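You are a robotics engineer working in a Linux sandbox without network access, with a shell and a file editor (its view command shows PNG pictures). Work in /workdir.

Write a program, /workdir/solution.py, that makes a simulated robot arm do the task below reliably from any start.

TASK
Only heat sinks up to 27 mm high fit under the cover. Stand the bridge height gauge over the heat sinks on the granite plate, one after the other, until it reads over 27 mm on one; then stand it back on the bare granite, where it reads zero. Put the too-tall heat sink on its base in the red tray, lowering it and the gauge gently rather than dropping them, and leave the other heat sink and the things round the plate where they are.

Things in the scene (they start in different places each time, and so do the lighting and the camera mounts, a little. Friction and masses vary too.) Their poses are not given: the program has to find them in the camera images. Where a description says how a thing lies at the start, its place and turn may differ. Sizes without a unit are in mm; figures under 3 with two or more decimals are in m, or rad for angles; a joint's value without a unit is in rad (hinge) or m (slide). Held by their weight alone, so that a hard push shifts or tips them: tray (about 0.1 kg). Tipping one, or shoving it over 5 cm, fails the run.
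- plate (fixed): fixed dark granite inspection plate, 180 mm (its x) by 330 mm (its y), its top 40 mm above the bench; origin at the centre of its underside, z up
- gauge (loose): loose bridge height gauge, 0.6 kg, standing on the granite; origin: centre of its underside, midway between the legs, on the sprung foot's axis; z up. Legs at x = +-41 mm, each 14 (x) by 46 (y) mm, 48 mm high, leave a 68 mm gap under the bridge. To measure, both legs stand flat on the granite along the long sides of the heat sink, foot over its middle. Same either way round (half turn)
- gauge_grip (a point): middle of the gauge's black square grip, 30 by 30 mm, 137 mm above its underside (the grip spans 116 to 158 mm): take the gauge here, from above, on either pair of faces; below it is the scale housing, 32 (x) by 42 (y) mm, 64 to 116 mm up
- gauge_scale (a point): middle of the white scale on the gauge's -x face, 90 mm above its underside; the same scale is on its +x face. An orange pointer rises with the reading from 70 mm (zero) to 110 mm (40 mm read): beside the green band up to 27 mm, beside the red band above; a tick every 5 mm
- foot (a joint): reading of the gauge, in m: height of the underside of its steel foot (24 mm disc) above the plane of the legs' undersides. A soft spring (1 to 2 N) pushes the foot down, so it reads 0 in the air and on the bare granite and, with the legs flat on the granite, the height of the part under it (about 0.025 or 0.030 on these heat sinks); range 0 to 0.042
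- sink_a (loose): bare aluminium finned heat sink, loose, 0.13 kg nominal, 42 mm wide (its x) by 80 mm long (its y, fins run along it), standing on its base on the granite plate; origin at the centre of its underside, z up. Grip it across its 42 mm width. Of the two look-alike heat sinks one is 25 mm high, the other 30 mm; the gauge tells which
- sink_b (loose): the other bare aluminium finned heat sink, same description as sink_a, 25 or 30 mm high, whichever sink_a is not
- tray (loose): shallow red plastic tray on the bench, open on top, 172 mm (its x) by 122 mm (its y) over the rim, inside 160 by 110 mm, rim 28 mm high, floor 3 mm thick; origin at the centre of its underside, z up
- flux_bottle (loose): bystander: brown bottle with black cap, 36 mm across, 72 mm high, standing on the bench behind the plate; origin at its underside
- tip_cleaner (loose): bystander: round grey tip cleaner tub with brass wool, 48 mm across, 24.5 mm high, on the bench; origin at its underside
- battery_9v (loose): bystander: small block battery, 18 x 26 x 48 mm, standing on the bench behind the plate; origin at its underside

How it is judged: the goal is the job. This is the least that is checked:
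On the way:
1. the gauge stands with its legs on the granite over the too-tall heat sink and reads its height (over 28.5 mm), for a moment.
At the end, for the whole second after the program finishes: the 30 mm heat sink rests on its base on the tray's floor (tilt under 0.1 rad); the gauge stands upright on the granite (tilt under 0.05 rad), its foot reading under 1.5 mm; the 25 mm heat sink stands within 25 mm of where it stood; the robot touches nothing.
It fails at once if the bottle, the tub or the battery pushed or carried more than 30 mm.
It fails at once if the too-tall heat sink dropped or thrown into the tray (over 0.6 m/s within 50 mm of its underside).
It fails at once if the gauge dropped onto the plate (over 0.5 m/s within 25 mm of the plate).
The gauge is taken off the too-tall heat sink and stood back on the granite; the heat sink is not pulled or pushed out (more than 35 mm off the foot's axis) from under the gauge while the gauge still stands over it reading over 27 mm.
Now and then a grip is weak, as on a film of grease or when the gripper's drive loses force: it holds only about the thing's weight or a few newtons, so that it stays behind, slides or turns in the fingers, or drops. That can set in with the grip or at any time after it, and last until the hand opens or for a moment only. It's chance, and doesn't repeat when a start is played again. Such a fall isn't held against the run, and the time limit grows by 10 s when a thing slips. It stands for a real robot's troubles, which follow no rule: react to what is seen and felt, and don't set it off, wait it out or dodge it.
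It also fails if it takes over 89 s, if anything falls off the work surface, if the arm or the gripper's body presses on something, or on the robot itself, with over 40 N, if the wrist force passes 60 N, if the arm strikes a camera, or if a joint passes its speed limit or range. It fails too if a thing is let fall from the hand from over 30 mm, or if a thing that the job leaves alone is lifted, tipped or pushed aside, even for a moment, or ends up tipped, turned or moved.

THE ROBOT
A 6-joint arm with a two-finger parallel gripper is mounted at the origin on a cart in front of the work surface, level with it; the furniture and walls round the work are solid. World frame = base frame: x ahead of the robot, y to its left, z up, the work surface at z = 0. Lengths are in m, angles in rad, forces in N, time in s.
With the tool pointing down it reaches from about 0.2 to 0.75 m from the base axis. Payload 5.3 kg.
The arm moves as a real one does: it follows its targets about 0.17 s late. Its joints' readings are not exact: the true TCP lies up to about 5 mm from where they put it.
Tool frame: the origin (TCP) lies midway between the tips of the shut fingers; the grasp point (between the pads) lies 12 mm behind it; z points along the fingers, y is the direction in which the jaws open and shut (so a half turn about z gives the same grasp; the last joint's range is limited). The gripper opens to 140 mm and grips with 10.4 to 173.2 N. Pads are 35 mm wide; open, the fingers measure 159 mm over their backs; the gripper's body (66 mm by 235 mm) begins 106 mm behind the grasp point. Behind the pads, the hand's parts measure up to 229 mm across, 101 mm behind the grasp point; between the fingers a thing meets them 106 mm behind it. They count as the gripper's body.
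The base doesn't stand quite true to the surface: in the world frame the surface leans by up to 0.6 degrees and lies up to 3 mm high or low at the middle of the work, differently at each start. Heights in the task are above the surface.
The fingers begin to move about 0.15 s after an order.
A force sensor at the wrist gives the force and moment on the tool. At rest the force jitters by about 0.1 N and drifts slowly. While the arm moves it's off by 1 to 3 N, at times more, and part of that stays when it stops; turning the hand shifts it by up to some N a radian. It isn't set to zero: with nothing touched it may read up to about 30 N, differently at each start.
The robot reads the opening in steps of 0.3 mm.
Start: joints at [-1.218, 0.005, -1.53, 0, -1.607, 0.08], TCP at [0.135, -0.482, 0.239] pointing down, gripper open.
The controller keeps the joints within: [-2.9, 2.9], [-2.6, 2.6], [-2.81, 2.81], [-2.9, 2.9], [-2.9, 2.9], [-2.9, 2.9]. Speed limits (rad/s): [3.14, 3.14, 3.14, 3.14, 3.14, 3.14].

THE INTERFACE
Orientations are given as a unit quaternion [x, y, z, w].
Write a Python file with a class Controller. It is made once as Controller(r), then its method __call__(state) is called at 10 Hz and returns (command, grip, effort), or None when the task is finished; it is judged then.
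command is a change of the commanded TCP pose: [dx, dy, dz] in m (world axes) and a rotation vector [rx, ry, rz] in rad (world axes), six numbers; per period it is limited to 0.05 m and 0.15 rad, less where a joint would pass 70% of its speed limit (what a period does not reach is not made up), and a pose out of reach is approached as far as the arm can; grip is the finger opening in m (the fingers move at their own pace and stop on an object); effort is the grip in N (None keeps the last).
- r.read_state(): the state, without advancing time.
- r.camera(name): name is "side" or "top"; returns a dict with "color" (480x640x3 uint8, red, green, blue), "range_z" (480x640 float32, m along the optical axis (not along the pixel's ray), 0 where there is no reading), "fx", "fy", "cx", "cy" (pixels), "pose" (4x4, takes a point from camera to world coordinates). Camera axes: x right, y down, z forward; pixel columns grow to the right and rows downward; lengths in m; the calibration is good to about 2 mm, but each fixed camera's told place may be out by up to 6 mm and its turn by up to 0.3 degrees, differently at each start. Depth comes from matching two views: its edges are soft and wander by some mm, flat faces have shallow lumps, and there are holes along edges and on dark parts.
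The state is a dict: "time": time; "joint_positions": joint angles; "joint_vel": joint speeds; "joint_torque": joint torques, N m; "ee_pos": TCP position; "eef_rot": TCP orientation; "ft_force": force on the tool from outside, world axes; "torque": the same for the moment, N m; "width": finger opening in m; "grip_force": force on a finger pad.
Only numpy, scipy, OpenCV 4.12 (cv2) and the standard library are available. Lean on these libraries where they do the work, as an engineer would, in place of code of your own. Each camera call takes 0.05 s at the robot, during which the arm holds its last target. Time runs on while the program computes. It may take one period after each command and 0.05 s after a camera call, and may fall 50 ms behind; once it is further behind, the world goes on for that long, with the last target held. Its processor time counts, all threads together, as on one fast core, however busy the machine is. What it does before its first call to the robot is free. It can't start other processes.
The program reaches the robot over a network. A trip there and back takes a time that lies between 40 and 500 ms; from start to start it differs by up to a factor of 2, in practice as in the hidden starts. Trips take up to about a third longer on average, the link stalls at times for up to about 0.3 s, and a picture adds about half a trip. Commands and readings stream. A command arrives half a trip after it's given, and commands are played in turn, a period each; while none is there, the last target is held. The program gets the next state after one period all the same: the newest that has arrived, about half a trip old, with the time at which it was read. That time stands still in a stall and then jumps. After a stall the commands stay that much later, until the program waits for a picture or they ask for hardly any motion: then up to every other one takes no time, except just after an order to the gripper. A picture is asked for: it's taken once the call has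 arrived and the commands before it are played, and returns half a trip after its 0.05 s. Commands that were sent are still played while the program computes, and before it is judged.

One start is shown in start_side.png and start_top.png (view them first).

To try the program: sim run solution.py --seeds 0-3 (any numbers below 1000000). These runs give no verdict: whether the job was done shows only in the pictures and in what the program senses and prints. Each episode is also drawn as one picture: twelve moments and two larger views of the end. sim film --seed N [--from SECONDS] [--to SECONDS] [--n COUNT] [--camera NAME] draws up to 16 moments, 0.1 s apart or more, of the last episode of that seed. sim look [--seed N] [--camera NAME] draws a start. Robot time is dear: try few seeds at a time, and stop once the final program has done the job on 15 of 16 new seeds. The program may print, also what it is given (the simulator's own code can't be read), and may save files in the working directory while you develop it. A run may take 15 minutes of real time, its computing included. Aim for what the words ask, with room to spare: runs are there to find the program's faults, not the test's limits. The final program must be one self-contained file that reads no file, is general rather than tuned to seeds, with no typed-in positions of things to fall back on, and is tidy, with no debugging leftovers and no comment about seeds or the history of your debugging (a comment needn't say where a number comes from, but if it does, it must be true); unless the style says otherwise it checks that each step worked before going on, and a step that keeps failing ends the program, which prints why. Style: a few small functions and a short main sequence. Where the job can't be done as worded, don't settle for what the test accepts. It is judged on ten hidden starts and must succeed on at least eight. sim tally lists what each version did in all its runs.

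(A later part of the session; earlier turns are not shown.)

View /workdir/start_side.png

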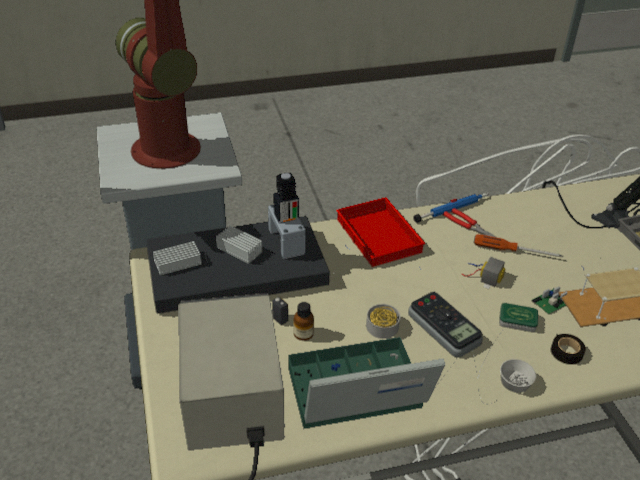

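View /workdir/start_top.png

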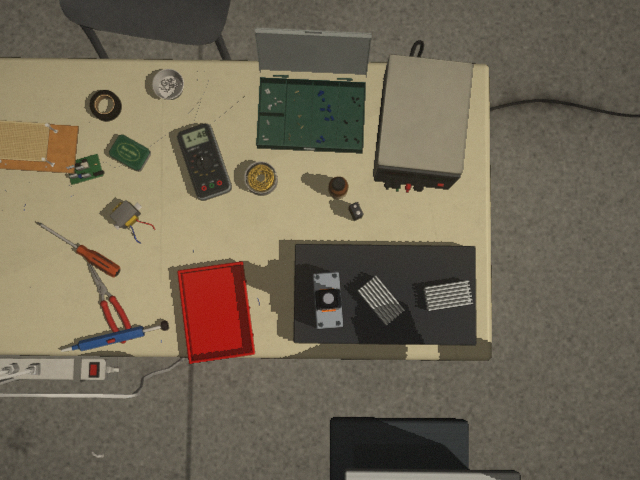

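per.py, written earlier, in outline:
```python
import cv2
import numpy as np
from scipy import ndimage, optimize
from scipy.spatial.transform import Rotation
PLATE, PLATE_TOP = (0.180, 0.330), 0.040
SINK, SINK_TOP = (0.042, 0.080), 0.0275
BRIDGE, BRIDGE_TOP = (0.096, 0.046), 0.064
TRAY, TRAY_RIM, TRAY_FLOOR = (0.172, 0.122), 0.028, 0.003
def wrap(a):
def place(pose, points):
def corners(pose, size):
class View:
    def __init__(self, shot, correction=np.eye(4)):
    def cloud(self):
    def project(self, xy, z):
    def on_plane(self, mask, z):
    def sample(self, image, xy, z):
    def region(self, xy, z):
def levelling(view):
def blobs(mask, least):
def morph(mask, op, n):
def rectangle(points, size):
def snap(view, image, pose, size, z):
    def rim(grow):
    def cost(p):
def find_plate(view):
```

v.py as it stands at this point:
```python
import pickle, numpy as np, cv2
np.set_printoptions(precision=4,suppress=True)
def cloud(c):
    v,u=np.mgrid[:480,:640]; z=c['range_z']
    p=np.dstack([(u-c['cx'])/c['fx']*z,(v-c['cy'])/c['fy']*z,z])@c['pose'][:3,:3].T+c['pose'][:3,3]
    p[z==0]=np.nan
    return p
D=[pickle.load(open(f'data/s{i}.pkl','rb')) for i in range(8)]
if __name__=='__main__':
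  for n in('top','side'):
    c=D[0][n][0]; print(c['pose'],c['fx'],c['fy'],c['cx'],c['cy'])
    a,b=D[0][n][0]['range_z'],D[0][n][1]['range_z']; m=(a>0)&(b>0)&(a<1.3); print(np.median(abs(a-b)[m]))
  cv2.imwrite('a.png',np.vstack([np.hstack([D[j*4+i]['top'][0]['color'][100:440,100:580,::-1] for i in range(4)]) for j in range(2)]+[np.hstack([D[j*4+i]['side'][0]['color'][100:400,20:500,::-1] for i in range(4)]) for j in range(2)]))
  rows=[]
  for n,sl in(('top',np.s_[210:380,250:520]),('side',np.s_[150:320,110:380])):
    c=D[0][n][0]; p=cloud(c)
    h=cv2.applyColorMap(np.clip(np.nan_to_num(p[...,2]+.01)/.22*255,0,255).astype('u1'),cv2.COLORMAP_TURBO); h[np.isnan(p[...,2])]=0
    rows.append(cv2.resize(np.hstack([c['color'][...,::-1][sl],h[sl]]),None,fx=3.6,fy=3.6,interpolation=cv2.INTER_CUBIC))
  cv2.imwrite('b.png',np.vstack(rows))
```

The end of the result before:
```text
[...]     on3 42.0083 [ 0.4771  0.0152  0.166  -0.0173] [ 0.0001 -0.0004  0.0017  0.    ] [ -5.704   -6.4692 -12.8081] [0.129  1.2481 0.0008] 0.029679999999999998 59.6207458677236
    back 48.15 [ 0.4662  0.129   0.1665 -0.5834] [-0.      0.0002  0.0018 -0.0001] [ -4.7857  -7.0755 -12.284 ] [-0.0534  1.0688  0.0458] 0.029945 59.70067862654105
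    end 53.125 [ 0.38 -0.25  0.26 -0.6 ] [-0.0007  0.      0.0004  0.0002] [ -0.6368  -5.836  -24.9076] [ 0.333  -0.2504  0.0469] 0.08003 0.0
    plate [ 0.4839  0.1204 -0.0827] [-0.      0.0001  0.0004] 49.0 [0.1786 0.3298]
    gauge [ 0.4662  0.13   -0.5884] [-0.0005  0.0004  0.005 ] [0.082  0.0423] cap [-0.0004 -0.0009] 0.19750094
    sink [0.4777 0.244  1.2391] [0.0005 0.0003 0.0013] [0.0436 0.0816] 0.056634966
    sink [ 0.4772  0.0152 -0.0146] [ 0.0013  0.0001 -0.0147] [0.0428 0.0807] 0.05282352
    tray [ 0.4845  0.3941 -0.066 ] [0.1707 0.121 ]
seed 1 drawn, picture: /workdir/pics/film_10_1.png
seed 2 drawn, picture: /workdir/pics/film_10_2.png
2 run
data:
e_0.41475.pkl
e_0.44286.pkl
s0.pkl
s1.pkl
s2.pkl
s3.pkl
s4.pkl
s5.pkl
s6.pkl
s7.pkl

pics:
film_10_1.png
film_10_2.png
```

```bash
cd /workdir; ls -l data; cat > sal.py <<'E'
import pickle
for k,s in(('0.44286',1),('0.41475',2)):
    u=pickle._Unpickler(open(f'data/e_{k}.pkl','rb'))
    try: u.load()
    except Exception as e: print(repr(e))
    L=[m for m in u.memo.values() if isinstance(m,dict) and 'side2' in m]
    names='start hover shut shut90 around gripped lift over2 on2 rot0 rot1 rot2 rot3 over3 on3 back end'.split()
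    P=dict(zip(names,L)); print(list(P)); pickle.dump(P,open(f'data/e{s}.pkl','wb'))
E
python3 sal.py
```

View /workdir/pics/film_10_1.png

```text
total 231904
-rw-r--r-- 1 agent agent 67108864 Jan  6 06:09 e_0.41475.pkl
-rw-r--r-- 1 agent agent 67108864 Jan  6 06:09 e_0.44286.pkl
-rw-r--r-- 1 agent agent 12905098 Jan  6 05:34 s0.pkl
-rw-r--r-- 1 agent agent 12905098 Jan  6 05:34 s1.pkl
-rw-r--r-- 1 agent agent 12905098 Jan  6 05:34 s2.pkl
-rw-r--r-- 1 agent agent 12905098 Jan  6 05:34 s3.pkl
-rw-r--r-- 1 agent agent 12905098 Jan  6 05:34 s4.pkl
-rw-r--r-- 1 agent agent 12905098 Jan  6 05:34 s5.pkl
-rw-r--r-- 1 agent agent 12905098 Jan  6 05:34 s6.pkl
-rw-r--r-- 1 agent agent 12905098 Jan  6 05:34 s7.pkl
EOFError()
['start', 'hover', 'shut', 'shut90', 'around', 'gripped', 'lift', 'over2', 'on2', 'rot0']
EOFError()
['start', 'hover', 'shut', 'shut90', 'around', 'gripped', 'lift', 'over2', 'on2', 'rot0']
```

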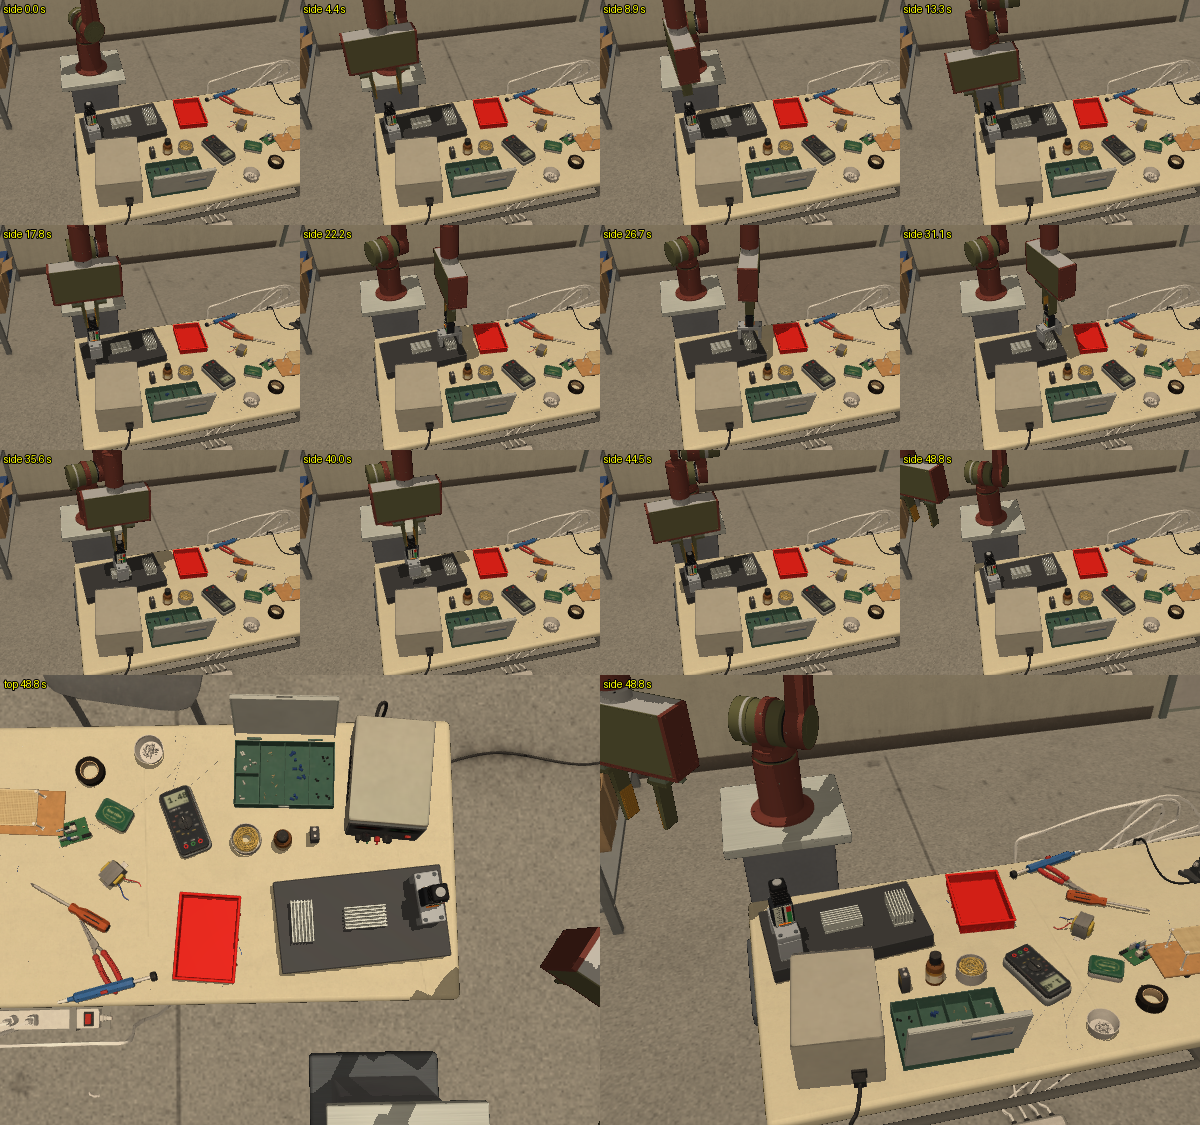

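```bash
cd /workdir; rm data/e_*; cat > w.py <<'E'
from per import *
import pickle
E={s:pickle.load(open(f'data/e{s}.pkl','rb')) for s in(1,2)}
def crop(c,p,w,h,f,it=cv2.INTER_CUBIC):
    v=View(c); u,r=v.project([p[:2]],p[2])[0].astype(int)
    return cv2.resize(cv2.getRectSubPix(np.ascontiguousarray(v.color[...,::-1]),(w+1,h+1),(float(u),float(r)))[:h,:w],None,fx=f,fy=f,interpolation=it)
if __name__=='__main__':
  R=[]
  for s,P in E.items():
    R.append(np.hstack([crop(P[k][c],P[k]['t'][:3]+[0,0,dz],240,240,2) for k,c,dz in(('hover','top',.15),('shut90','top',.15),('hover','side',.05),('around','side',.05))]))
  cv2.imwrite('a.png',np.vstack(R))
  R=[]
  for s,P in E.items():
    R.append(np.hstack([crop(P[k]['side'],P[k]['t'][:3]-[0,0,.035],54,84,6,cv2.INTER_NEAREST) for k in('around','gripped','lift','over2','on2','rot0')]))
  cv2.imwrite('b.png',cv2.convertScaleAbs(np.vstack(R),alpha=1.5))
E
python3 w.py
```

View /workdir/a.png

View /workdir/b.png

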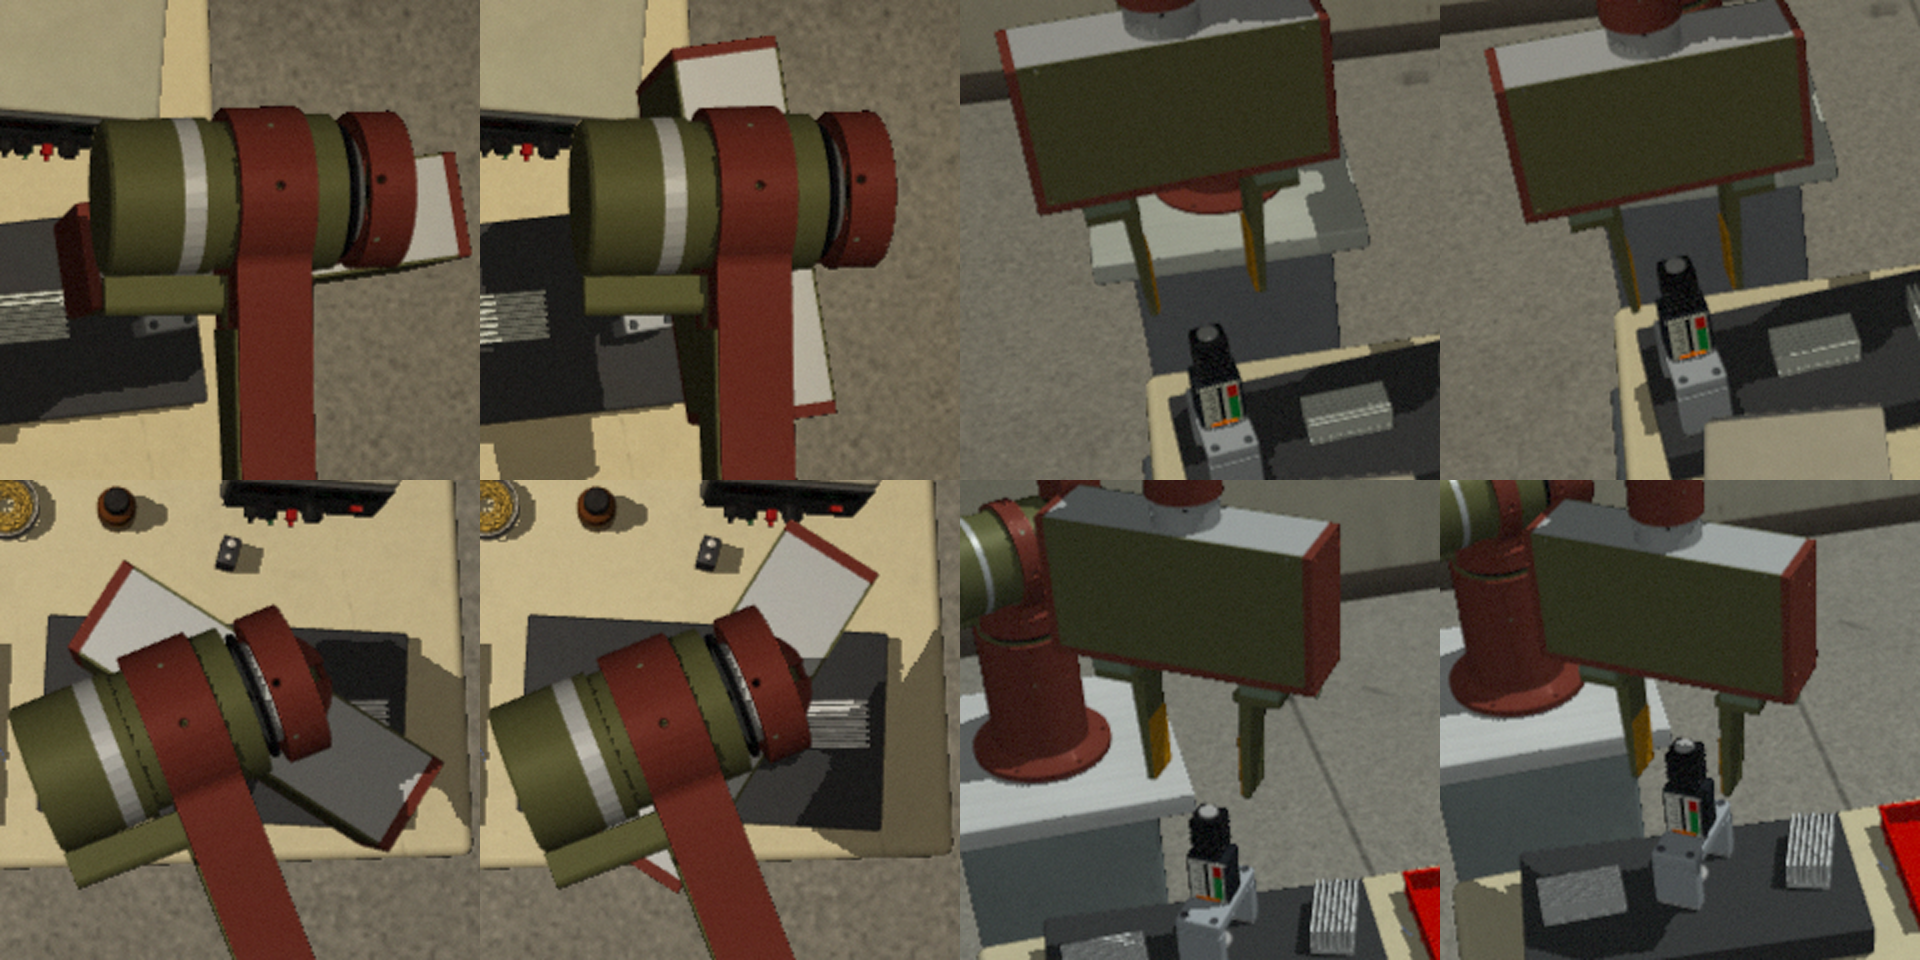

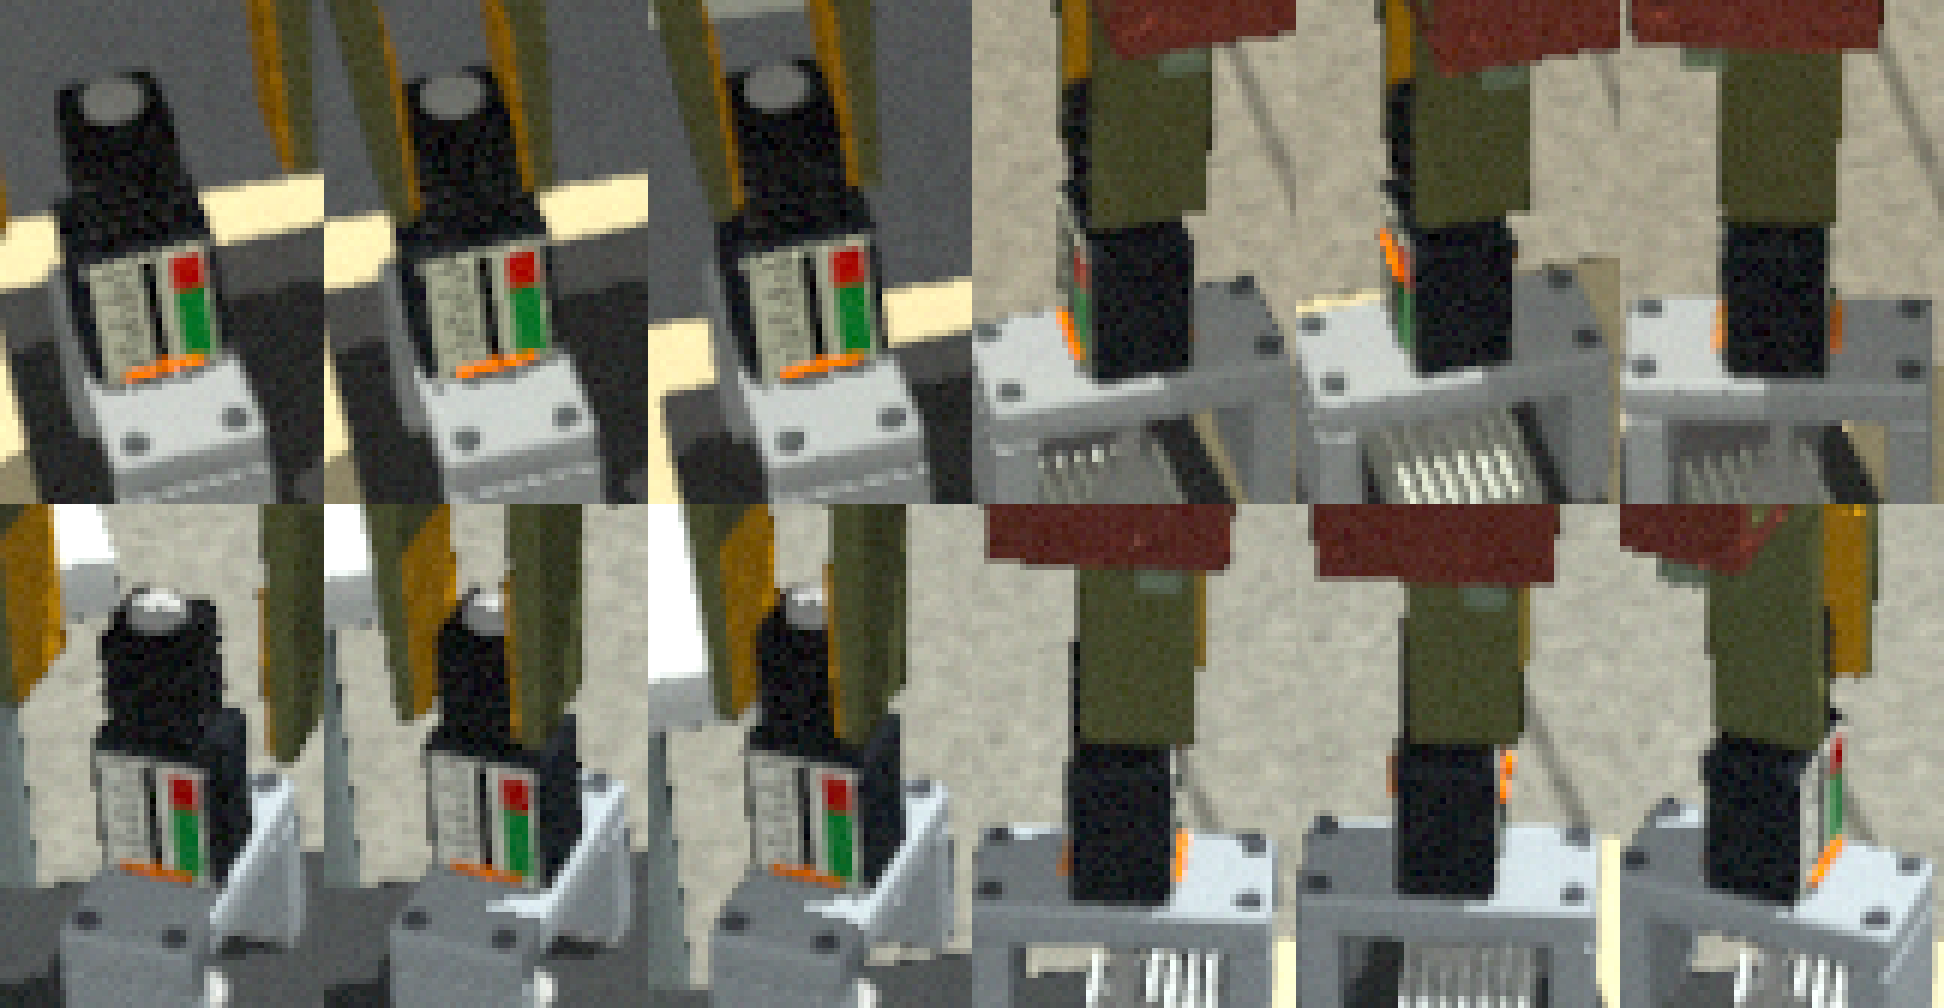

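```bash
cd /workdir; cat > w2.py <<'E'
from w import *
from v import D
def ripple(v):
    g=np.log(v.grey+10); k=np.ones((3,3))
    return cv2.medianBlur(cv2.morphologyEx(g,cv2.MORPH_CLOSE,k)-cv2.morphologyEx(g,cv2.MORPH_OPEN,k),5)
o=[]
for c in [d['top'][0] for d in D]+[E[1]['shut90']['top']]:
    o.append(cv2.resize(cv2.applyColorMap(cv2.convertScaleAbs(ripple(View(c))[170:380,170:510],alpha=500),cv2.COLORMAP_TURBO),None,fx=1.9,fy=1.9))
cv2.imwrite('a.png',np.vstack([np.hstack(o[i*3:i*3+3]) for i in range(3)]))
o=[]
for s,P in E.items():
    L=levelling(View(P['start']['top']))
    for k in ('hover','shut90','around','over2'):
        v=View(P[k]['top'],L); t=P[k]['t']; pose=t[[0,1,3]]
        gx,gy=np.mgrid[-.05:.05:.00033333,-.14:.14:.00033333]; xy=place(pose,np.c_[gx.ravel(),gy.ravel()])
        h=v.cloud()[...,2]-t[2]; m=v.region(corners(pose,(.04,.2)),t[2]+.23)&(h<.3)&(h>.2)
        print(s,k,np.median(h[m]),m.sum())
        im=np.dstack([v.sample(v.color[...,i],xy,t[2]+.235).reshape(gx.shape) for i in(2,1,0)]).copy()
        cv2.rectangle(im,(420-352,150-99),(420+352,150+99),(0,255,0)); o.append(im)
cv2.imwrite('b.png',np.hstack([np.vstack(o[:4]),np.vstack(o[4:])]))
for c in [d['side'][0] for d in D]+[E[s][k]['side'] for s in E for k in('over2','on2','rot0')]:
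    v=View(c); p=v.cloud(); m=morph((p[...,2]>.1)&(p[...,2]<.15)&(p[...,0]>.4)&(p[...,0]<.58)&(p[...,1]<.3),cv2.MORPH_DILATE,5)
    r,g,b=cv2.split(v.color.astype('f4')); w=(np.minimum(r-g,g-b)-.25*b)[m]; i=np.argsort(-w)[:8]; print(v.color[m][i].mean(0),w[i].mean())
E
python3 w2.py
```

View /workdir/a.png

View /workdir/b.png

```text
1 hover 0.25217987060546876 101
1 shut90 0.24893538117408753 689
1 around 0.25039532554149624 222
1 over2 0.2479761881828308 2257
2 hover 0.2510223484039307 1635
2 shut90 0.2506804859638214 963
2 around 0.25091610622406 1597
2 over2 0.24947457444667814 1564
[91.875 48.125  8.25 ] 36.0625
[159.875  76.125   4.375] 70.65625
[104.5    53.625  12.   ] 38.625
[128.5   59.75   3.5 ] 54.75
[125.625  66.75    9.125] 52.59375
[101.25   50.625   3.625] 42.96875
[142.25  81.25   6.  ] 59.125
[112.25   58.5    12.375] 42.78125
[162.125  83.625  14.125] 62.71875
[120.5    55.125  19.375] 30.40625
[116.875  72.375  31.5  ] 33.0
[199.875 109.75   33.   ] 68.5
[77.5  54.5  38.25] 6.5625
[199.125 106.     21.5  ] 77.125
```

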